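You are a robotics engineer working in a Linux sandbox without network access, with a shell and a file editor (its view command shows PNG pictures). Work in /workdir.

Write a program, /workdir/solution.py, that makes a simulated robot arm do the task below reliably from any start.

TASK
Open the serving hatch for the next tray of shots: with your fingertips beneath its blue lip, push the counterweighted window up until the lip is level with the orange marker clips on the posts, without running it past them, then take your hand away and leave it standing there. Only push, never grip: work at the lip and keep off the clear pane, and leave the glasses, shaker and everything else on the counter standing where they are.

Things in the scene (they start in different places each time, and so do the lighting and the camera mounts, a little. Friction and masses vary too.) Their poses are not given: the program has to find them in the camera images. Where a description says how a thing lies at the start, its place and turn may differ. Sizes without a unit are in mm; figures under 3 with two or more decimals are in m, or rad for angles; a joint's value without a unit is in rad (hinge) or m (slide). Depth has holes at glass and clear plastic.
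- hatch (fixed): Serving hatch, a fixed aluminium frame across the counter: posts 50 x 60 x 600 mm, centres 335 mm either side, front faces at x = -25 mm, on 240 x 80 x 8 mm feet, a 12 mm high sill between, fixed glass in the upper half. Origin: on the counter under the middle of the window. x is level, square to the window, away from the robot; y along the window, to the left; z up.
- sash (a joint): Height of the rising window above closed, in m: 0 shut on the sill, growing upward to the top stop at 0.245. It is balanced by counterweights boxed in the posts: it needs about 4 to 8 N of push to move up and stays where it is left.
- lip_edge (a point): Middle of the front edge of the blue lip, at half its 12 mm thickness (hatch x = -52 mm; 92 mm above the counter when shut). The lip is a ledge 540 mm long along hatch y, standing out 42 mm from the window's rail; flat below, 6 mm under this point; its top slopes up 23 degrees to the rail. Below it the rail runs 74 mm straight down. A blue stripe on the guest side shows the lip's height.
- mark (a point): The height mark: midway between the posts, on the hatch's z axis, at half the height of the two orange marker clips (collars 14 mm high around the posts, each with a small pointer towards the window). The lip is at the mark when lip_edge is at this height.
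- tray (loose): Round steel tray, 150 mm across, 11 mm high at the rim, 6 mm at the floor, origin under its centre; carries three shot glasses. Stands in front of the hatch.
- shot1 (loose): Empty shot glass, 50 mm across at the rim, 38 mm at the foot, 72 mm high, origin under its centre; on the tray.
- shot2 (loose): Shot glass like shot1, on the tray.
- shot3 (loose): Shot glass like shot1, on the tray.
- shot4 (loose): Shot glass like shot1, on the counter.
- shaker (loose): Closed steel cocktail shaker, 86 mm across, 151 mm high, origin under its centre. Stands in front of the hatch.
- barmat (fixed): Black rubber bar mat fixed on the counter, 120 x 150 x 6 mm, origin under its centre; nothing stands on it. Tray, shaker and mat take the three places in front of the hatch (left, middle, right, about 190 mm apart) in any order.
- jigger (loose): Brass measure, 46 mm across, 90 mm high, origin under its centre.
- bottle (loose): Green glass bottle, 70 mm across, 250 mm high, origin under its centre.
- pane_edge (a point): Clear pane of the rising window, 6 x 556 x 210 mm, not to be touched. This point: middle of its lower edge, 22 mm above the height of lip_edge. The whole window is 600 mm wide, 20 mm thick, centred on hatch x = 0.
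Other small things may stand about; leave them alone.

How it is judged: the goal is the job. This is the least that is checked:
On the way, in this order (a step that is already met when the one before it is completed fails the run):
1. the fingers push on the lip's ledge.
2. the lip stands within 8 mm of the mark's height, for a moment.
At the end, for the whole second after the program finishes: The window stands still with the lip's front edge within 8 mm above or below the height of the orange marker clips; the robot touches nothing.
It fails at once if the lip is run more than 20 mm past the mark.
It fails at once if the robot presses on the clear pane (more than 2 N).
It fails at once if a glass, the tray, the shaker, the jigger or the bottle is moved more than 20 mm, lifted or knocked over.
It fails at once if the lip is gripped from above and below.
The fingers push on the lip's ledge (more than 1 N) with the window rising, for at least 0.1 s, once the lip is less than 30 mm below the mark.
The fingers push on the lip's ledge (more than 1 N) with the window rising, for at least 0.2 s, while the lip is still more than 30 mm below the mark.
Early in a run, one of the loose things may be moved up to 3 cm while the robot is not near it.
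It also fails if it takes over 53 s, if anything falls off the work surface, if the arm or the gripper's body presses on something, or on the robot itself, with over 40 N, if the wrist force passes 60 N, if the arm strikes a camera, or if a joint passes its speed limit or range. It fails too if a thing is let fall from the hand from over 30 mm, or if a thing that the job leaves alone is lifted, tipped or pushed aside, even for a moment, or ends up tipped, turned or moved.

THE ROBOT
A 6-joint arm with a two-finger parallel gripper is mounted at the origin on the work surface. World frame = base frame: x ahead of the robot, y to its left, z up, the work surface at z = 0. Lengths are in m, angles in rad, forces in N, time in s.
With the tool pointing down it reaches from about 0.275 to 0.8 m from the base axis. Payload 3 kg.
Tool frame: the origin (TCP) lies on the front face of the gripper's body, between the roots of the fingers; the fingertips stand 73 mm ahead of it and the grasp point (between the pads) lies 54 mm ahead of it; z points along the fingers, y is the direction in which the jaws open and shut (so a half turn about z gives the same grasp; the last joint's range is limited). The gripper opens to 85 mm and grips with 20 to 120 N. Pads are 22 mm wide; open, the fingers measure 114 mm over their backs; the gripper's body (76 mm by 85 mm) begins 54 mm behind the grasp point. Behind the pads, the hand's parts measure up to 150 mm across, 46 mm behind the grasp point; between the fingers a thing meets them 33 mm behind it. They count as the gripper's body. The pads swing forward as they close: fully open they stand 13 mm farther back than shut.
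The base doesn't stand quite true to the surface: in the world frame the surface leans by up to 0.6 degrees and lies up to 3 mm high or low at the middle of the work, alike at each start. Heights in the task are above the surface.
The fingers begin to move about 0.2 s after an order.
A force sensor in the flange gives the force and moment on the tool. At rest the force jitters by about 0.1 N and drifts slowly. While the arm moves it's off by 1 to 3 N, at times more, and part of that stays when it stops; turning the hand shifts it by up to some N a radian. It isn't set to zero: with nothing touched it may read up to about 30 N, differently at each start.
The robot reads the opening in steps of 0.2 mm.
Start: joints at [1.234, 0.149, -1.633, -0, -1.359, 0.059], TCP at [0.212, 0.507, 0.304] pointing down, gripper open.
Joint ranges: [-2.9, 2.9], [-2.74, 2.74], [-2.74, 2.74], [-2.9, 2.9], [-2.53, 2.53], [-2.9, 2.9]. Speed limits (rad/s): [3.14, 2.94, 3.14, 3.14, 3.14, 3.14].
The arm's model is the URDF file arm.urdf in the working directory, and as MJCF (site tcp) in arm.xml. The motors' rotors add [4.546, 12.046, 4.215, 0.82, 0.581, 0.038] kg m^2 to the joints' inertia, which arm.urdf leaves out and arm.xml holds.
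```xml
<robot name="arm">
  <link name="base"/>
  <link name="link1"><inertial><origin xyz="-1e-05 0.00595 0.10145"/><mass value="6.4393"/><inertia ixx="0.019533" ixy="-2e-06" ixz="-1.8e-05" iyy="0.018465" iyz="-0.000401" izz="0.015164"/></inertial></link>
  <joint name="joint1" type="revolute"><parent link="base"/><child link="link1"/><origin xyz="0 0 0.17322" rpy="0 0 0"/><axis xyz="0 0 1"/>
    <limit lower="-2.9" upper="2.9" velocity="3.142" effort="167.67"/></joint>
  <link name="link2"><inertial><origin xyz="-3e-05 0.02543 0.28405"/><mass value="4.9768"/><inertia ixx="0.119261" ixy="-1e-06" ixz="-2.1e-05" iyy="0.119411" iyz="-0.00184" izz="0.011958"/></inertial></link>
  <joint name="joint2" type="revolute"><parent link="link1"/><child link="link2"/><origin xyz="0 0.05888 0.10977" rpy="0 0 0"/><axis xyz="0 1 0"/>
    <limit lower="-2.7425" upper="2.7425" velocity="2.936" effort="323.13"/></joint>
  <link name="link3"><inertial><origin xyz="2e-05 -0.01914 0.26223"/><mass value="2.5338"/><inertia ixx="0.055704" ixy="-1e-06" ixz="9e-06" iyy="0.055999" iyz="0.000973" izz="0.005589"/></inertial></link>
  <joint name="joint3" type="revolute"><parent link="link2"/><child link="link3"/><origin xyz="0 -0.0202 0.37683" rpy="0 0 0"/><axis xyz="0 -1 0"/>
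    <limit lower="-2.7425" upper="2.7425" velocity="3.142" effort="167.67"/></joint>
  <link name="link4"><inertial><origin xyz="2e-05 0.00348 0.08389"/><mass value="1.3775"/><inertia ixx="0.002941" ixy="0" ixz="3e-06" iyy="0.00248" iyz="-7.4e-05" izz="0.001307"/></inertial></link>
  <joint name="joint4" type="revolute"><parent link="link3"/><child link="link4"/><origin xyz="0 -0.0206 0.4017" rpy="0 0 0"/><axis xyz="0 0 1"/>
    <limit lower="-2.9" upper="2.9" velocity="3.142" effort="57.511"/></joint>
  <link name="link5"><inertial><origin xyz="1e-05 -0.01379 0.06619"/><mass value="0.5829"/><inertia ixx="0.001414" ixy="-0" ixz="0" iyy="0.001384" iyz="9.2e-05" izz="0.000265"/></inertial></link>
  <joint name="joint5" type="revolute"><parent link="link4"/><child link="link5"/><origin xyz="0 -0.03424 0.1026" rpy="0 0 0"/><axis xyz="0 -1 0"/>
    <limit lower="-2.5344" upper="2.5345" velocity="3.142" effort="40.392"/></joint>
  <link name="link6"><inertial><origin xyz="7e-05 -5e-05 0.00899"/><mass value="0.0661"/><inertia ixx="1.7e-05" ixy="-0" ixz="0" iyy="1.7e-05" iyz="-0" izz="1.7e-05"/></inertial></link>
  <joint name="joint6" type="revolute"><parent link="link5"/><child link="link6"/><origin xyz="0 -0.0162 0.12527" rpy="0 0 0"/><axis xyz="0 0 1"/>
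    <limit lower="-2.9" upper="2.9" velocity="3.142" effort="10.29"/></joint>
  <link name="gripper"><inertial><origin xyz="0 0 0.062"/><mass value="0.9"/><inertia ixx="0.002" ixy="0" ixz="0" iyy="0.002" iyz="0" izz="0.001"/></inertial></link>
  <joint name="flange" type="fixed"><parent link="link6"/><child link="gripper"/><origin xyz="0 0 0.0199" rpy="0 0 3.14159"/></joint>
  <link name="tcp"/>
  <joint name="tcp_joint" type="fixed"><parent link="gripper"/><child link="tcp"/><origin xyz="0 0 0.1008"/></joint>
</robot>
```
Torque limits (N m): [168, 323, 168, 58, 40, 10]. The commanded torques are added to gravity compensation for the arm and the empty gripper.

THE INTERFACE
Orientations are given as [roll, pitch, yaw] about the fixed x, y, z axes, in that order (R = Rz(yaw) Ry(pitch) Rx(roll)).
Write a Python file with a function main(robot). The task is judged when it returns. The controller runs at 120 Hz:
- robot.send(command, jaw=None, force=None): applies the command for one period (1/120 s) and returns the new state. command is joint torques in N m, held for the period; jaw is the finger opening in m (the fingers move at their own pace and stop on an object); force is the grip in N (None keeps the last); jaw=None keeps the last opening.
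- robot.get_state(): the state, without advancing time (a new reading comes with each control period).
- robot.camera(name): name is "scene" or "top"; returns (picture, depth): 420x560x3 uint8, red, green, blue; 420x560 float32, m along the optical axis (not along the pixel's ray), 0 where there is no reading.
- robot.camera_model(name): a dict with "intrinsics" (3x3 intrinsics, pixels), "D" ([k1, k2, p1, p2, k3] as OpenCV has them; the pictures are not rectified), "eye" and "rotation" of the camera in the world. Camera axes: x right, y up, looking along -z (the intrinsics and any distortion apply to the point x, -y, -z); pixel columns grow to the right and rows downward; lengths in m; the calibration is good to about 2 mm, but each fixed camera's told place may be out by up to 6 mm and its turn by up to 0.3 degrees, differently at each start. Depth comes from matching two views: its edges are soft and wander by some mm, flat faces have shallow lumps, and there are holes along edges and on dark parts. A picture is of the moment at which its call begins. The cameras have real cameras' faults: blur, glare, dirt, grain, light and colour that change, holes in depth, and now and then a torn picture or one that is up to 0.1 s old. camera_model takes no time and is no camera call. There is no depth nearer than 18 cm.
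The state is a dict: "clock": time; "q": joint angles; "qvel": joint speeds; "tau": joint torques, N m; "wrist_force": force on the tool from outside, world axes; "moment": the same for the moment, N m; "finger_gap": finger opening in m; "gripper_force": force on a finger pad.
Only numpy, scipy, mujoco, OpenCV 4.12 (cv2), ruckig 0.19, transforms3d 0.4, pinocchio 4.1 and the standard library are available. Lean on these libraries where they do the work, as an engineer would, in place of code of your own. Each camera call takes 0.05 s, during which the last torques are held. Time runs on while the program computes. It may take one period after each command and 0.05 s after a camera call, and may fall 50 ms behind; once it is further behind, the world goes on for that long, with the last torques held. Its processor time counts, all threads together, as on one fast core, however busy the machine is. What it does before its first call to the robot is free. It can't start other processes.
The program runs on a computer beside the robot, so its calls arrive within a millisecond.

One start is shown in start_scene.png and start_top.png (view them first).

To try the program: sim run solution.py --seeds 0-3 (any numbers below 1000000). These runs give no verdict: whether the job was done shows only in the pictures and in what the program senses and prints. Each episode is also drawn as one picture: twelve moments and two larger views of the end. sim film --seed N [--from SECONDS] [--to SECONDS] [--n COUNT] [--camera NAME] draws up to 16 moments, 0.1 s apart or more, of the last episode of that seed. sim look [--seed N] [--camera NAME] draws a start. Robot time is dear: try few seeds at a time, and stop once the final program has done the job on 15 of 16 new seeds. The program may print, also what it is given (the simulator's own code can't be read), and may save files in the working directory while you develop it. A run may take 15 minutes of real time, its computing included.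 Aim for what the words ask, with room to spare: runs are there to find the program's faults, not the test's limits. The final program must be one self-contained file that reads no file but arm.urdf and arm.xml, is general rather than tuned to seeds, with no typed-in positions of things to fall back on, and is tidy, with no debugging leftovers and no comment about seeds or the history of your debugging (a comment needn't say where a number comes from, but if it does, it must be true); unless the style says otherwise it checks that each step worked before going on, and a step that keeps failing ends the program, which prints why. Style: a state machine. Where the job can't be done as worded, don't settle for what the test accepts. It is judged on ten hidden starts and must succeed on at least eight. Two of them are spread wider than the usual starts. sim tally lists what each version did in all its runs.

```bash
cd /workdir; ls -la; cat arm.xml; sim --help
```

View /workdir/start_scene.png

View /workdir/start_top.png

```text
total 584
drwxr-xr-x  3 agent agent   4096 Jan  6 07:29 .
drwxr-xr-x 23 root  root    4096 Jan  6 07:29 ..
-rw-r--r--  1 agent agent   3056 Jan  1  1970 arm.urdf
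-rw-r--r--  1 agent agent   2088 Jan  1  1970 arm.xml
drwxr-xr-x  2 agent agent   4096 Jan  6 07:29 pics
-rw-r--r--  1 agent agent 275685 Jan  1  1970 start_scene.png
-rw-r--r--  1 agent agent 296947 Jan  1  1970 start_top.png
<mujoco model="arm">
  <compiler angle="radian" eulerseq="XYZ"/>
  <worldbody>
    <body name="link1" pos="0 0 0.17322" euler="0 0 0">
      <joint name="joint1" axis="0 0 1" range="-2.9 2.9" armature="4.55"/>
      <inertial pos="-1e-05 0.00595 0.10145" mass="6.4393" fullinertia="0.019533 0.018465 0.015164 -2e-06 -1.8e-05 -0.000401"/>
      <body name="link2" pos="0 0.05888 0.10977" euler="0 0 0">
        <joint name="joint2" axis="0 1 0" range="-2.7425 2.7425" armature="12"/>
        <inertial pos="-3e-05 0.02543 0.28405" mass="4.9768" fullinertia="0.119261 0.119411 0.011958 -1e-06 -2.1e-05 -0.00184"/>
        <body name="link3" pos="0 -0.0202 0.37683" euler="0 0 0">
          <joint name="joint3" axis="0 -1 0" range="-2.7425 2.7425" armature="4.21"/>
          <inertial pos="2e-05 -0.01914 0.26223" mass="2.5338" fullinertia="0.055704 0.055999 0.005589 -1e-06 9e-06 0.000973"/>
          <body name="link4" pos="0 -0.0206 0.4017" euler="0 0 0">
            <joint name="joint4" axis="0 0 1" range="-2.9 2.9" armature="0.82"/>
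            <inertial pos="2e-05 0.00348 0.08389" mass="1.3775" fullinertia="0.002941 0.00248 0.001307 0 3e-06 -7.4e-05"/>
            <body name="link5" pos="0 -0.03424 0.1026" euler="0 0 0">
              <joint name="joint5" axis="0 -1 0" range="-2.5344 2.5345" armature="0.581"/>
              <inertial pos="1e-05 -0.01379 0.06619" mass="0.5829" fullinertia="0.001414 0.001384 0.000265 -0 0 9.2e-05"/>
              <body name="link6" pos="0 -0.0162 0.12527" euler="0 0 0">
                <joint name="joint6" axis="0 0 1" range="-2.9 2.9" armature="0.038"/>
                <inertial pos="7e-05 -5e-05 0.00899" mass="0.0661" fullinertia="1.7e-05 1.7e-05 1.7e-05 -0 0 -0"/>
                <body name="gripper" pos="0 0 0.0199" euler="0 0 3.14159">
                  <inertial pos="0 0 0.062" mass="0.9" diaginertia="0.002 0.002 0.001"/>
                  <site name="tcp" pos="0 0 0.1008"/>
                </body>
              </body>
            </body>
          </body>
        </body>
      </body>
    </body>
  </worldbody>
</mujoco>usage: sim [-h] {run,look,film,tally} ...

positional arguments:
  {run,look,film,tally}

options:
  -h, --help            show this help message and exit
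```

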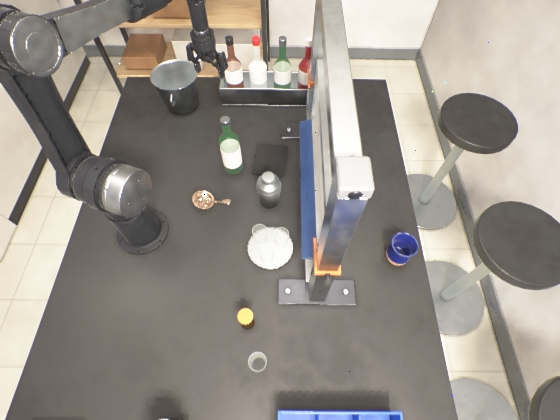

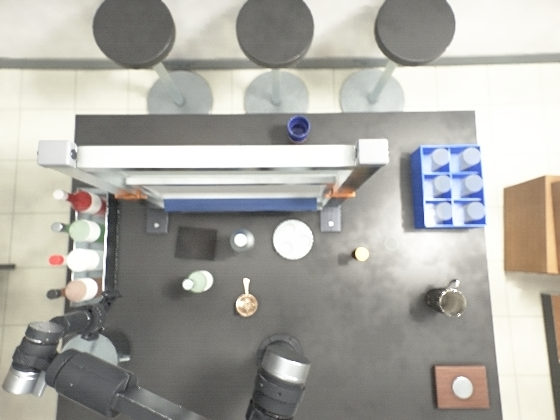

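```bash
cd /workdir; sim run --help; sim look --help; sim film --help; mkdir -p data; cat > cap.py <<'E'
import numpy as np, pickle, glob
def main(robot):
    s=robot.get_state(); print(s)
    q0=np.array(s['q']); out={'s':s}
    for n in('scene','top'):
        out[n]=[robot.camera(n) for _ in range(3)]
        out[n+'_m']=robot.camera_model(n)
    print(out['scene_m'],out['top_m'])
    k=len(glob.glob('data/c*.pkl'))
    import time,os
    pickle.dump(out,open('data/c%02d.pkl'%k,'wb'))
E
sim run cap.py --seeds 0-1; ls data pics; nproc
```

```text
usage: sim run [-h] [--seeds SEEDS] [--film] program

positional arguments:
  program

options:
  -h, --help     show this help message and exit
  --seeds SEEDS
  --film
usage: sim look [-h] [--seed SEED] [--camera CAMERA]

options:
  -h, --help       show this help message and exit
  --seed SEED
  --camera CAMERA
usage: sim film [-h] [--seed SEED] [--from START] [--to STOP] [--n N]
                [--camera CAMERA]

options:
  -h, --help       show this help message and exit
  --seed SEED
  --from START
  --to STOP
  --n N
  --camera CAMERA
seed 0: ran (1.6 s)
  peaks (forces smoothed over 0.04 s; joint_speed as a share of its limit): {'wrist_N': 0.01, 'joint_speed': 0.0}
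  printed:
    {'clock': 0.0, 'q': array([ 1.23389236e+00,  1.49607155e-01, -1.63353382e+00,  8.19752011e-05,
           -1.35949734e+00,  5.88840595e-02]), 'qvel': array([ 4.10557967e-04, -2.37348960e-04, -8.28844361e-04, -3.43604108e-04,
           -6.83278088e-04, -2.66348965e-05]), 'tau': array([ 5.54857727e-02, -2.54282349e+01,  2.01245404e+01, -7.23987294e-01,
           -2.25337690e-02,  1.33686211e-02]), 'wrist_force': array([  8.61269501,  16.72778738, -28.0301545 ]), 'moment': array([ 0.4026434 , -0.5059444 , -0.17770673]), 'gripper_force': 0.0, 'finger_gap': 0.085456}
    {'intrinsics': array([[343.35875,   0.     , 282.20375],
           [  0.     , 342.92125, 209.5175 ],
           [  0.     ,   0.     ,   1.     ]]), 'D': array([-5.412e-02,  6.110e-02, -9.800e-04, -9.000e-05, -2.060e-02]), 'eye': array([ 0.45300295, -0.51909793,  1.0560844 ]), 'rotation': array([ 0.52112223,  0.00091275, -0.02557929])} {'intrinsics': array([[346.9375,   0.    , 280.8125],
           [  0.    , 346.9375, 219.0375],
           [  0.    ,   0.    ,   1.    ]]), 'D': array([0.0362, 0.    , 0.    , 0.    , 0.    ]), 'eye': array([ 0.35414524, -0.03599861,  1.32606075]), 'rotation': array([ 0.10923984,  0.00393439, -1.57813519])}
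seed 1: ran (1.6 s)
  peaks (forces smoothed over 0.04 s; joint_speed as a share of its limit): {'wrist_N': 0.01, 'joint_speed': 0.0}
  printed:
    {'clock': 0.0, 'q': array([ 1.23389985e+00,  1.49614020e-01, -1.63354427e+00,  7.45180460e-05,
           -1.35949522e+00,  5.89038754e-02]), 'qvel': array([-1.54075549e-04,  1.60678290e-04, -7.08417766e-04, -3.77636743e-05,
            8.87920740e-04,  6.85802935e-04]), 'tau': array([ 6.27319151e-02, -2.54720523e+01,  2.01410786e+01, -7.19024925e-01,
            1.43909600e-02,  3.11196882e-02]), 'wrist_force': array([  2.53916819, -15.82289449,  -7.22460354]), 'moment': array([-0.16957023,  0.06658457, -0.19822912]), 'gripper_force': 0.0, 'finger_gap': 0.085456}
    {'intrinsics': array([[343.35875,   0.     , 282.20375],
           [  0.     , 342.92125, 209.5175 ],
           [  0.     ,   0.     ,   1.     ]]), 'D': array([-5.412e-02,  6.110e-02, -9.800e-04, -9.000e-05, -2.060e-02]), 'eye': array([ 0.45587199, -0.54028461,  1.01758955]), 'rotation': array([ 0.56725577, -0.00643127, -0.00803087])} {'intrinsics': array([[346.9375,   0.    , 280.8125],
           [  0.    , 346.9375, 219.0375],
           [  0.    ,   0.    ,   1.    ]]), 'D': array([0.0362, 0.    , 0.    , 0.    , 0.    ]), 'eye': array([ 0.33659775, -0.02555057,  1.34714776]), 'rotation': array([ 0.11851463,  0.00903856, -1.59085177])}
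2 run
data:
c00.pkl
c01.pkl

pics:
4
```

```bash
cd /workdir; sed -i 's/; print(s)//; /print(out/d' cap.py; sim run cap.py --seeds 2-11 | grep -c ran; ls data pics; cat > v.py <<'E'
import pickle,cv2,numpy as np,glob
fs=sorted(glob.glob('data/c*.pkl'))
for n in('scene','top'):
    ims=[pickle.load(open(f,'rb'))[n][0][0][:,:,::-1] for f in fs]
    cv2.imwrite(f'm_{n}.png',np.vstack([np.hstack(ims[i:i+3]) for i in range(0,12,3)]))
d=pickle.load(open(fs[0],'rb'))
rows=[]
for n,b in(('scene',(170,30,410,330)),('top',(100,90,400,330))):
    im,dp=d[n][0]
    dv=cv2.applyColorMap(np.clip((dp-0.6)/0.85*255,0,255).astype('uint8'),cv2.COLORMAP_TURBO); dv[dp==0]=0
    cv2.imwrite(f'z_{n}.png',np.hstack([cv2.resize(a[b[1]:b[3],b[0]:b[2]],None,fx=3,fy=3,interpolation=cv2.INTER_NEAREST) for a in(im[:,:,::-1],dv)]))
E
python3 v.py
```

View /workdir/m_scene.png

View /workdir/m_top.png

View /workdir/z_scene.png

View /workdir/z_top.png

```text
10
data:
c00.pkl
c01.pkl
c02.pkl
c03.pkl
c04.pkl
c05.pkl
c06.pkl
c07.pkl
c08.pkl
c09.pkl
c10.pkl
c11.pkl

pics:
```

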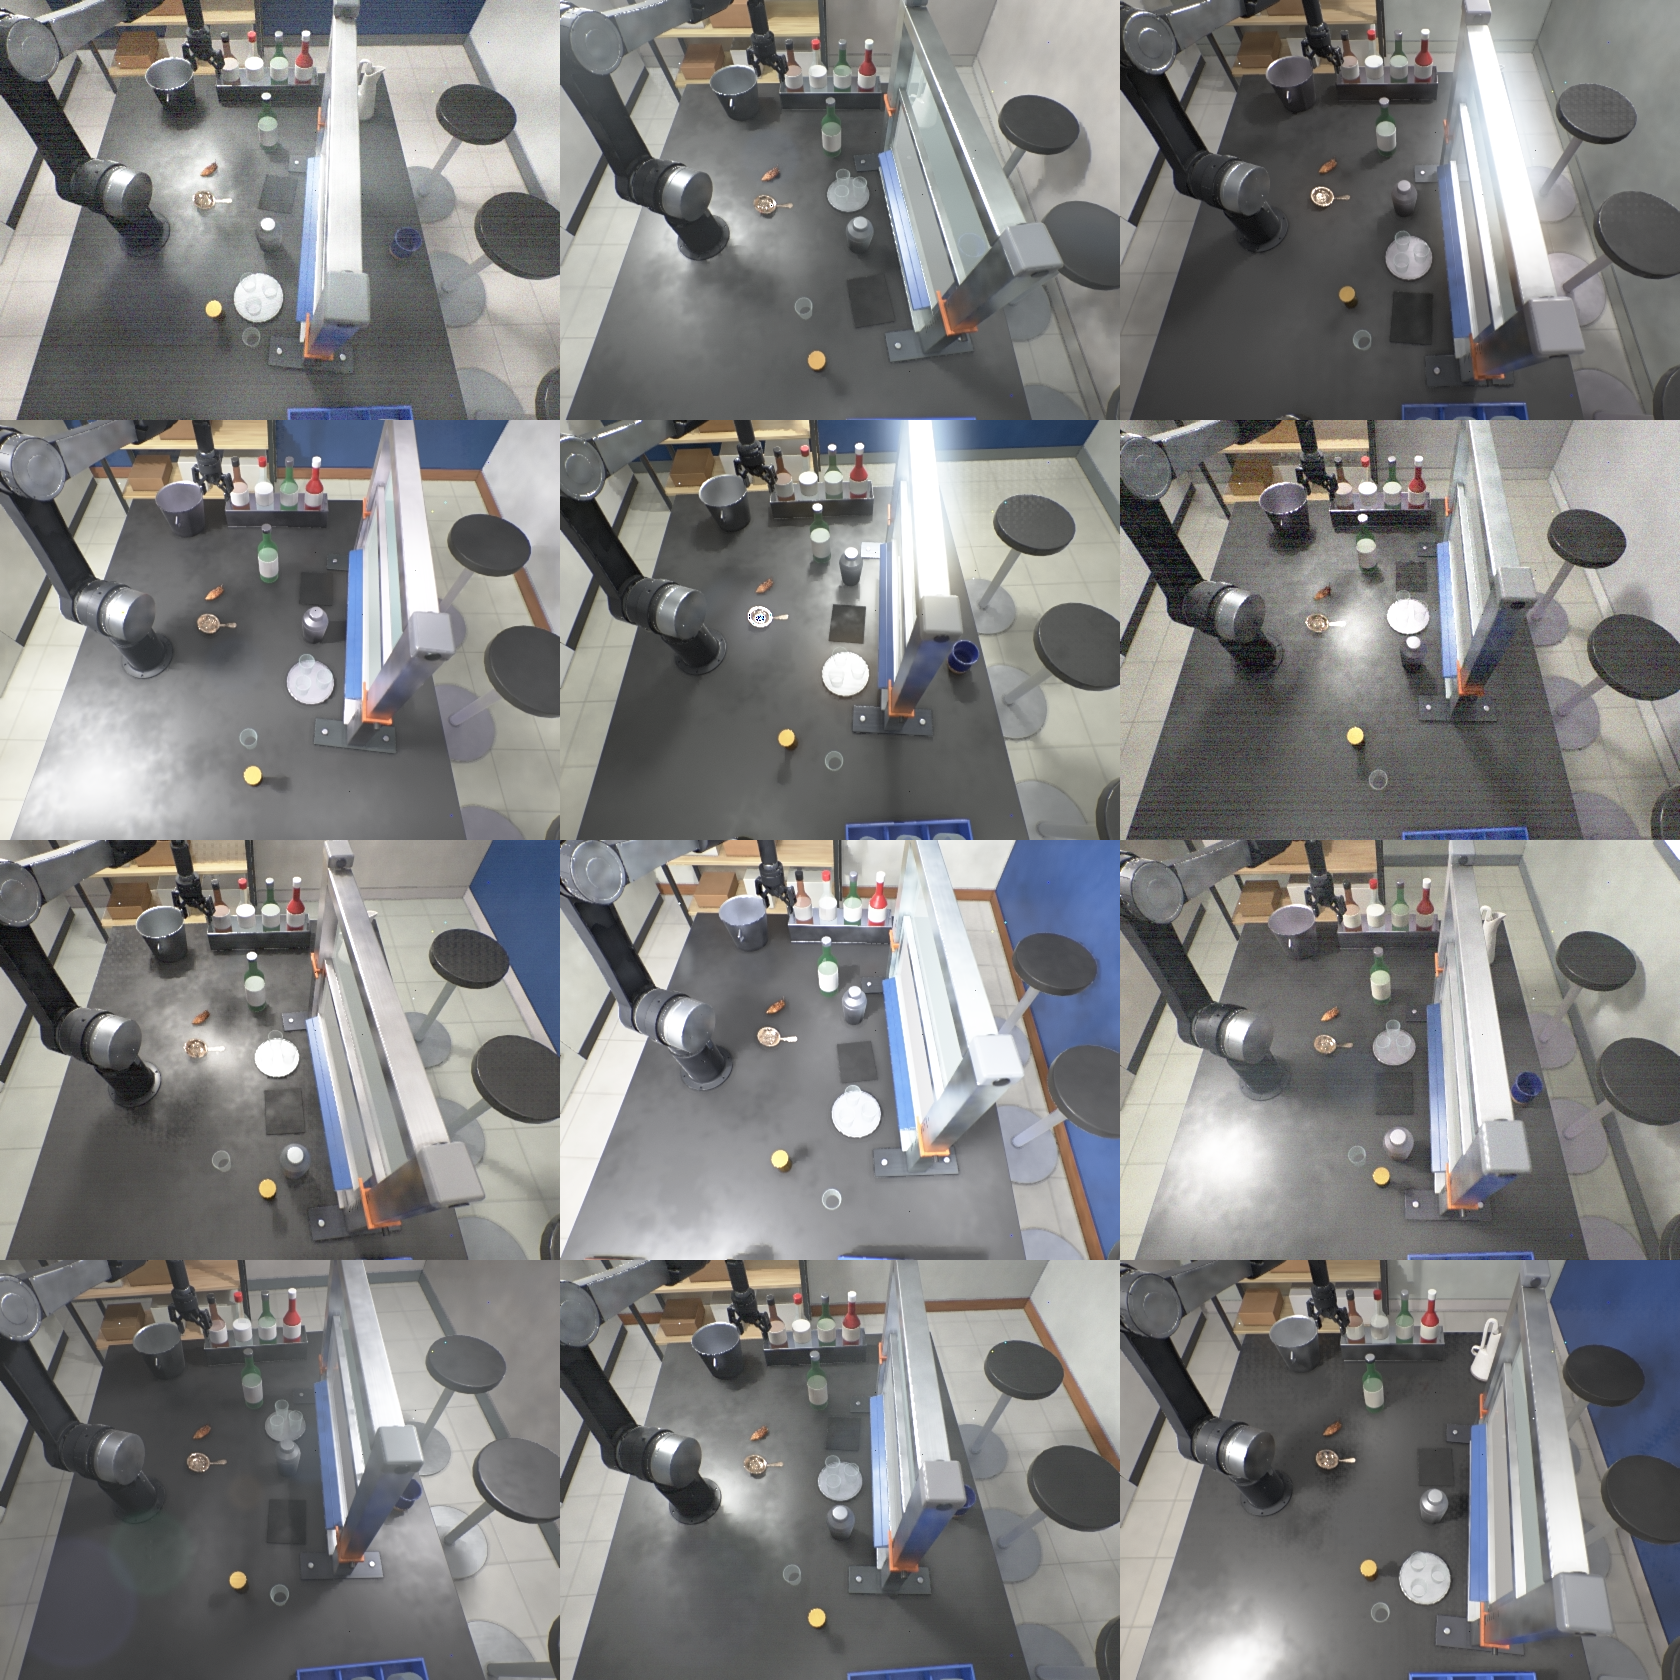

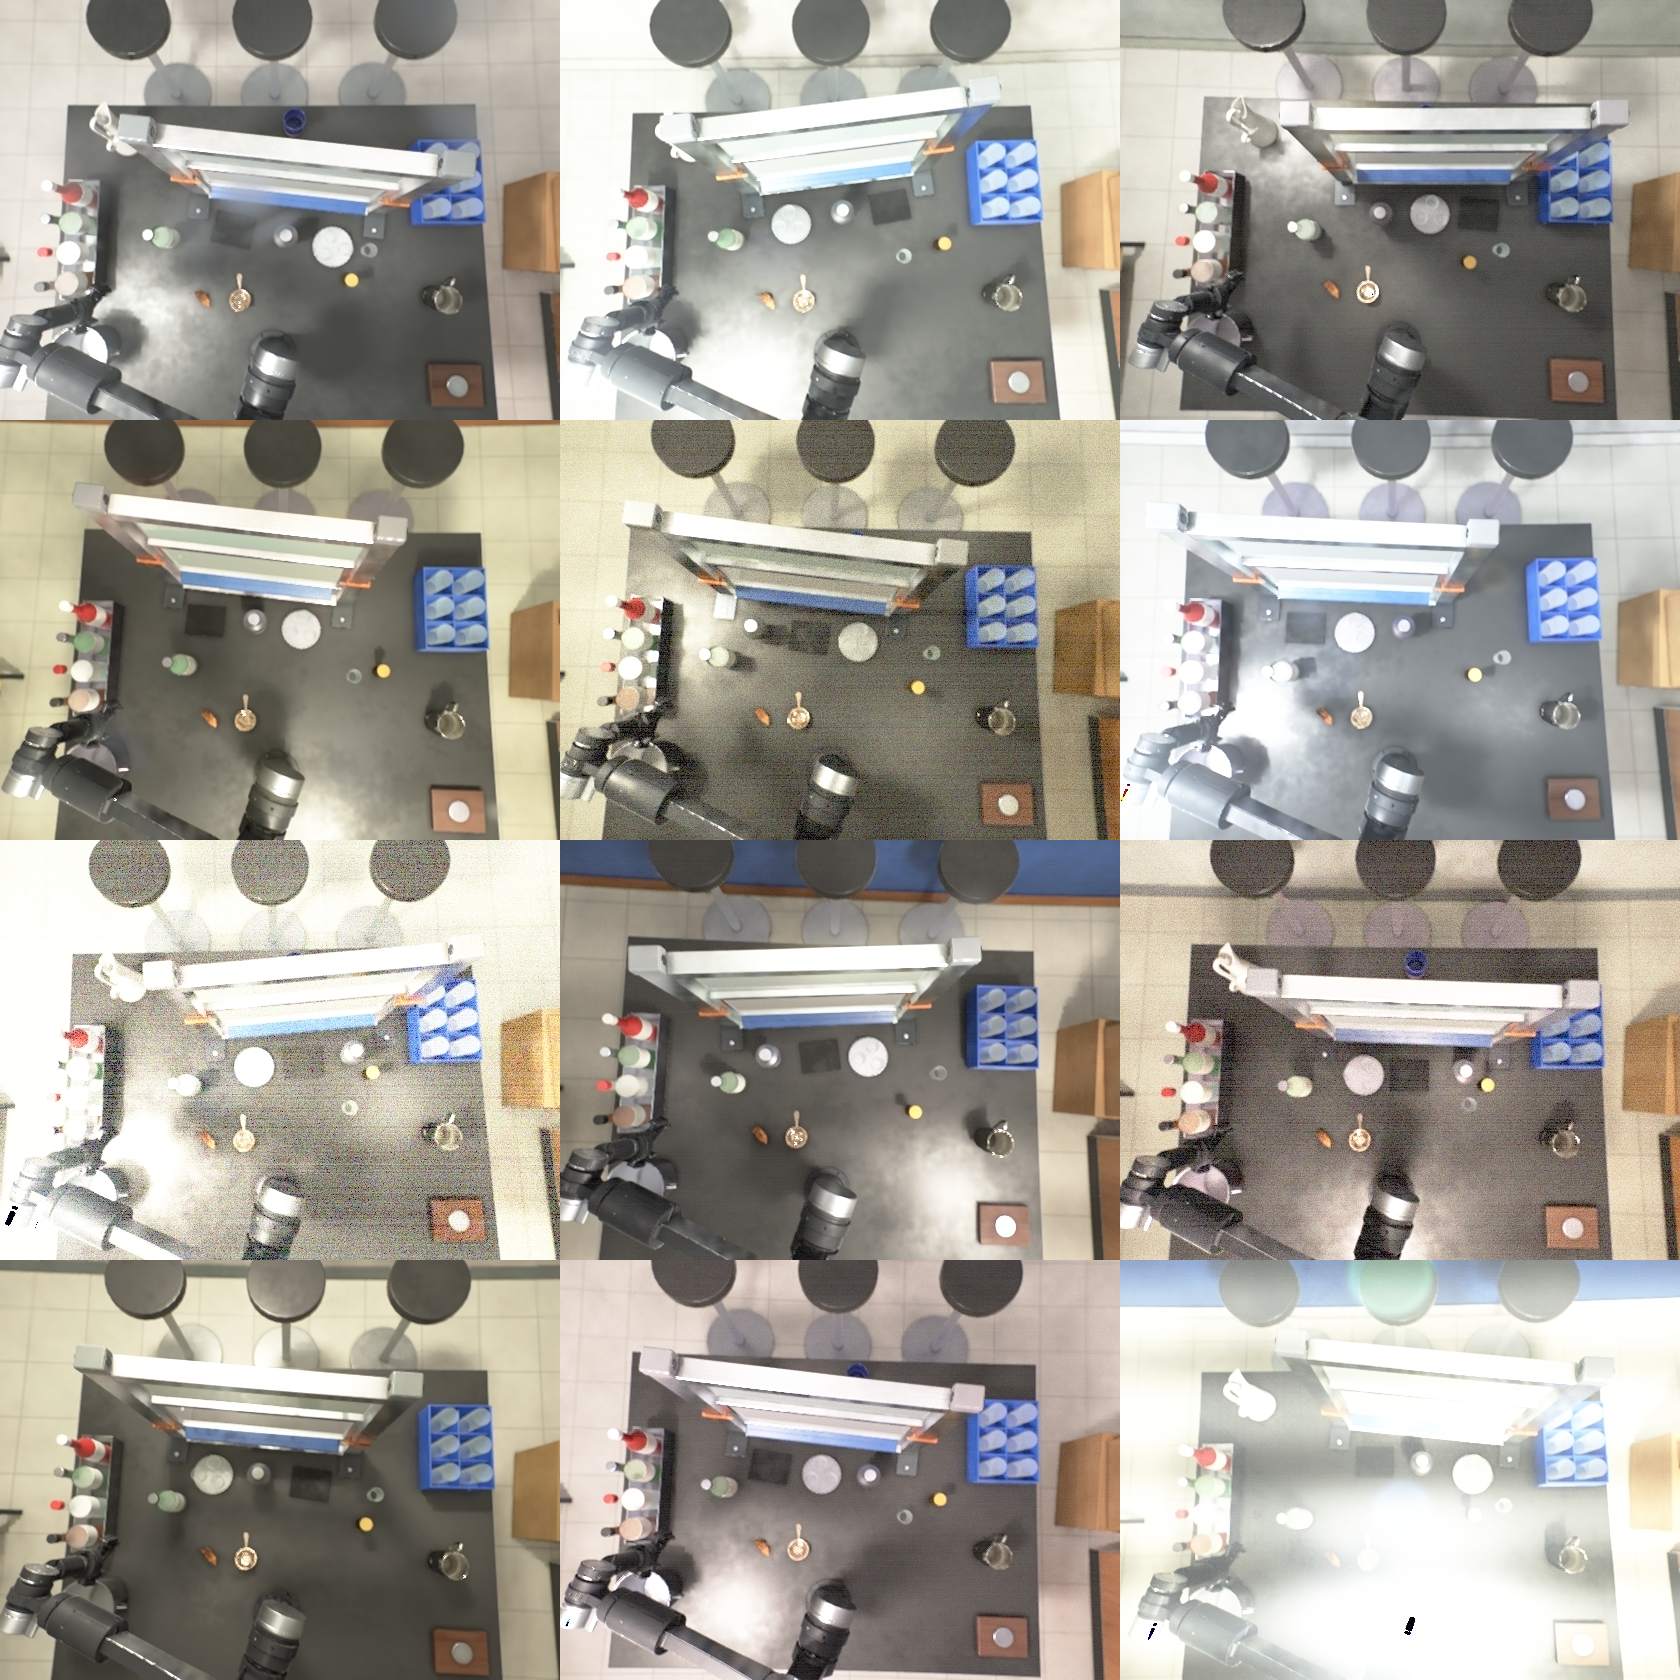

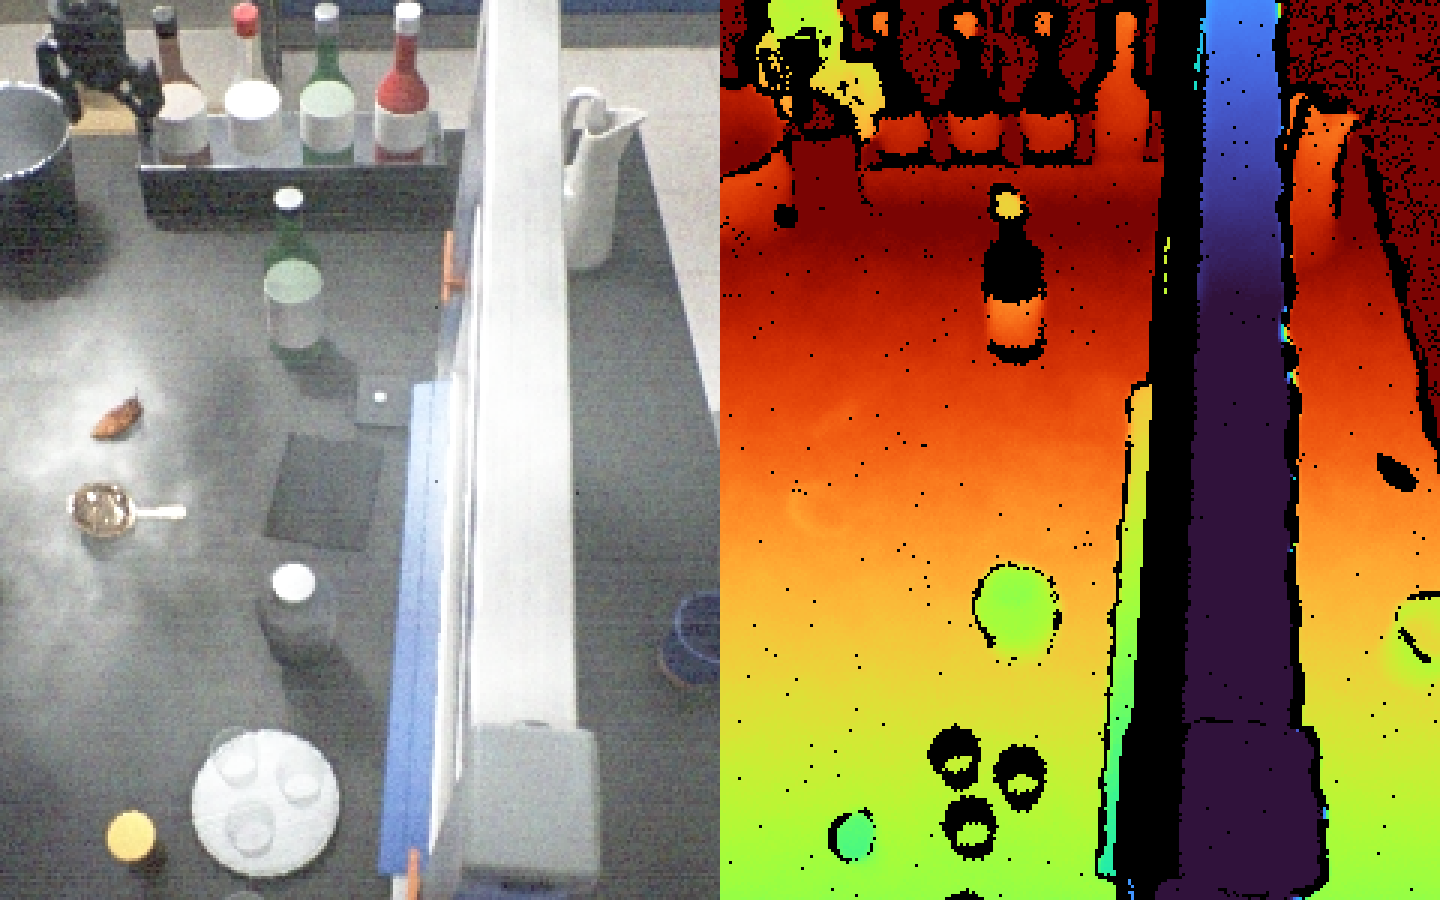

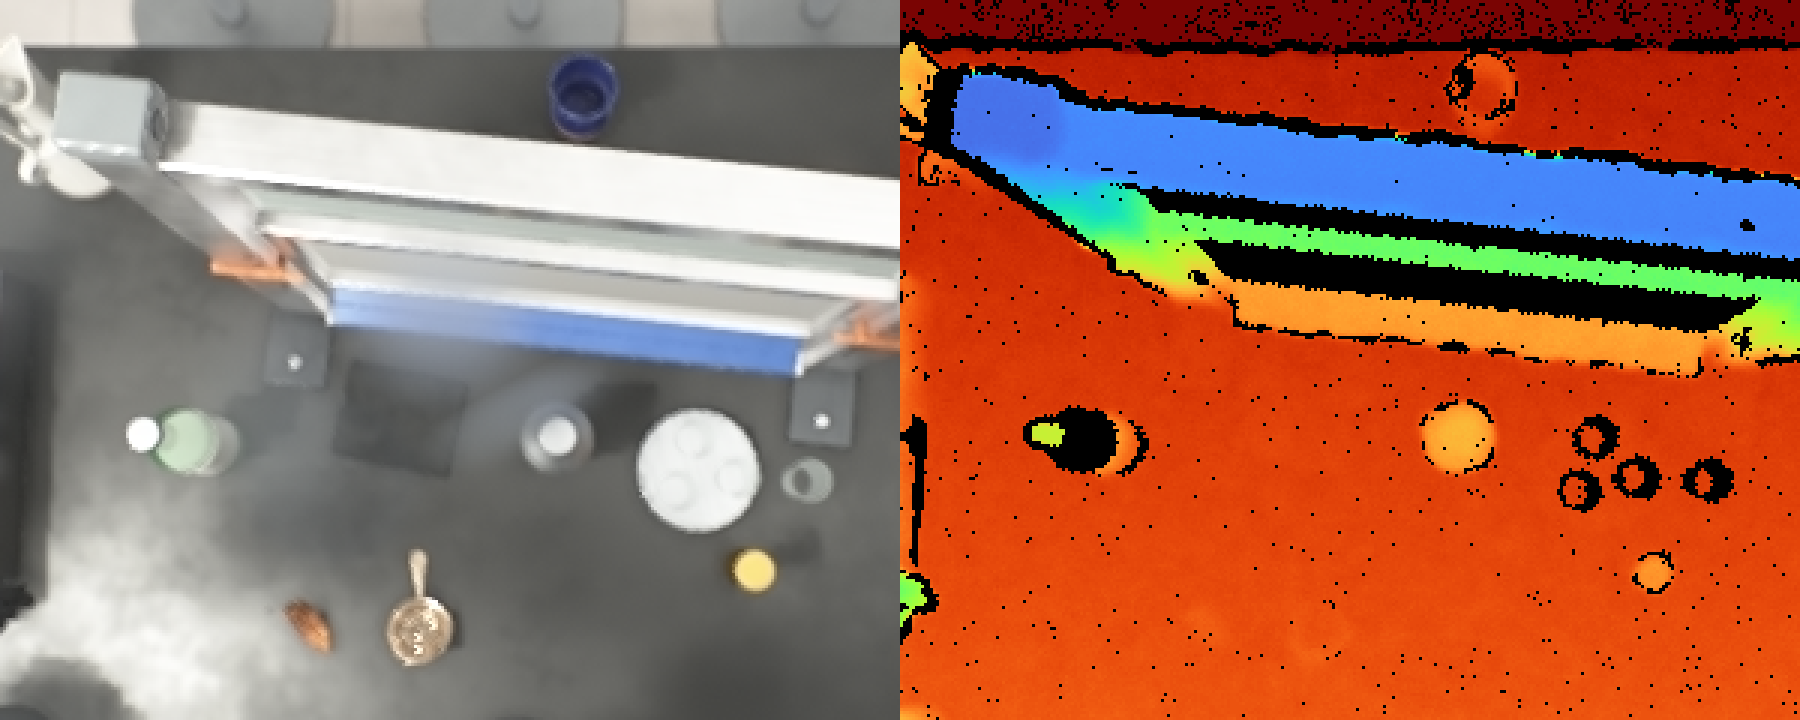

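```bash
cd /workdir; python3 -c "import matplotlib; print(matplotlib.__version__)"; cat > lib.py <<'E'
import pickle,cv2,numpy as np,glob
from scipy.spatial.transform import Rotation as Rot
def load(k): return pickle.load(open('data/c%02d.pkl'%k,'rb'))
def rays(m):
    u,v=np.meshgrid(np.arange(560.),np.arange(420.))
    p=cv2.undistortPoints(np.stack([u,v],-1).reshape(-1,1,2),m['intrinsics'],m['D']).reshape(420,560,2)
    R=Rot.from_euler('xyz',m['rotation']).as_matrix()
    return np.stack([p[...,0],-p[...,1],-np.ones((420,560))],-1)@R.T
def cloud(d,n,i=None):
    m=d[n+'_m']; r=rays(m)
    D=np.stack([f[1] for f in d[n]]).astype(float); D[D==0]=np.nan
    dp=np.nanmedian(D,0) if i is None else D[i]
    return m['eye']+r*dp[...,None]
def plane(P):
    s=(np.abs(P[...,2])<0.02)&(P[...,0]>0.1)&(P[...,0]<0.8)&(np.abs(P[...,1])<0.55)
    Q=P[s]
    for t in(0.01,0.005,0.004):
        A=np.c_[Q[:,0]-0.5,Q[:,1],np.ones(len(Q))]; c=np.linalg.lstsq(A,Q[:,2],rcond=None)[0]; r=Q[:,2]-A@c; Q=Q[abs(r)<t]
    return c,r.std()
E
cat > a.py <<'E'
from lib import *
import warnings; warnings.simplefilter('ignore')
np.set_printoptions(precision=2,suppress=True)
C=[]
for k in range(12):
    d=load(k); o=[]
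    for n in('scene','top'):
        c,s=plane(cloud(d,n)); o+=[np.degrees(c[0]),np.degrees(c[1]),c[2]*1e3,s*1e3]
    print(k,np.array(o)); C.append(o)
print(np.mean(C,0),np.std(C,0))
ims=[]
for k in (0,11):
  d=load(k)
  for n in('scene','top'):
    P=cloud(d,n); c,_=plane(P); r=P[...,2]-(c[0]*(P[...,0]-.5)+c[1]*P[...,1]+c[2])
    im=cv2.applyColorMap(np.clip(np.nan_to_num(r)/0.01*127+128,0,255).astype('uint8'),cv2.COLORMAP_TURBO); im[np.isnan(r)]=0
    ims.append(im)
cv2.imwrite('r.png',cv2.resize(np.vstack([np.hstack(ims[:2]),np.hstack(ims[2:])]),None,fx=1.5,fy=1.5))
E
python3 a.py
```

View /workdir/r.png

```text
0 [-0.11  0.55  5.85  2.16  0.3   0.4   2.92  2.46]
1 [ 0.26  0.56 -1.54  2.19  0.19  0.63  7.64  2.47]
2 [ 0.42  0.21  3.79  2.25  0.17  0.09 13.69  2.47]
3 [ 0.03  0.43  7.28  2.1   0.21  0.35 -4.36  2.47]
4 [0.24 0.66 2.58 2.14 0.46 0.4  6.87 2.46]
5 [ 0.1   0.31 -0.37  2.16  0.26  0.42 -3.41  2.48]
6 [ 0.36  0.59  2.97  2.17  0.29  0.25 -2.3   2.49]
7 [0.35 0.18 5.38 2.08 0.29 0.36 3.98 2.48]
8 [0.34 0.38 6.88 2.17 0.34 0.1  2.32 2.44]
9 [-0.01  0.41  6.57  2.11  0.43  0.31  1.11  2.46]
10 [ 0.36  0.51  0.98  2.16  0.24  0.59 -2.4   2.53]
11 [0.18 0.25 5.9  2.22 0.08 0.23 8.68 2.5 ]
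[0.21 0.42 3.86 2.16 0.27 0.35 2.89 2.48] [0.16 0.15 2.83 0.05 0.1  0.16 5.32 0.02]
Traceback (most recent call last):
  File "<string>", line 1, in <module>
    import matplotlib; print(matplotlib.__version__)
    ^^^^^^^^^^^^^^^^^
ModuleNotFoundError: No module named 'matplotlib'
```

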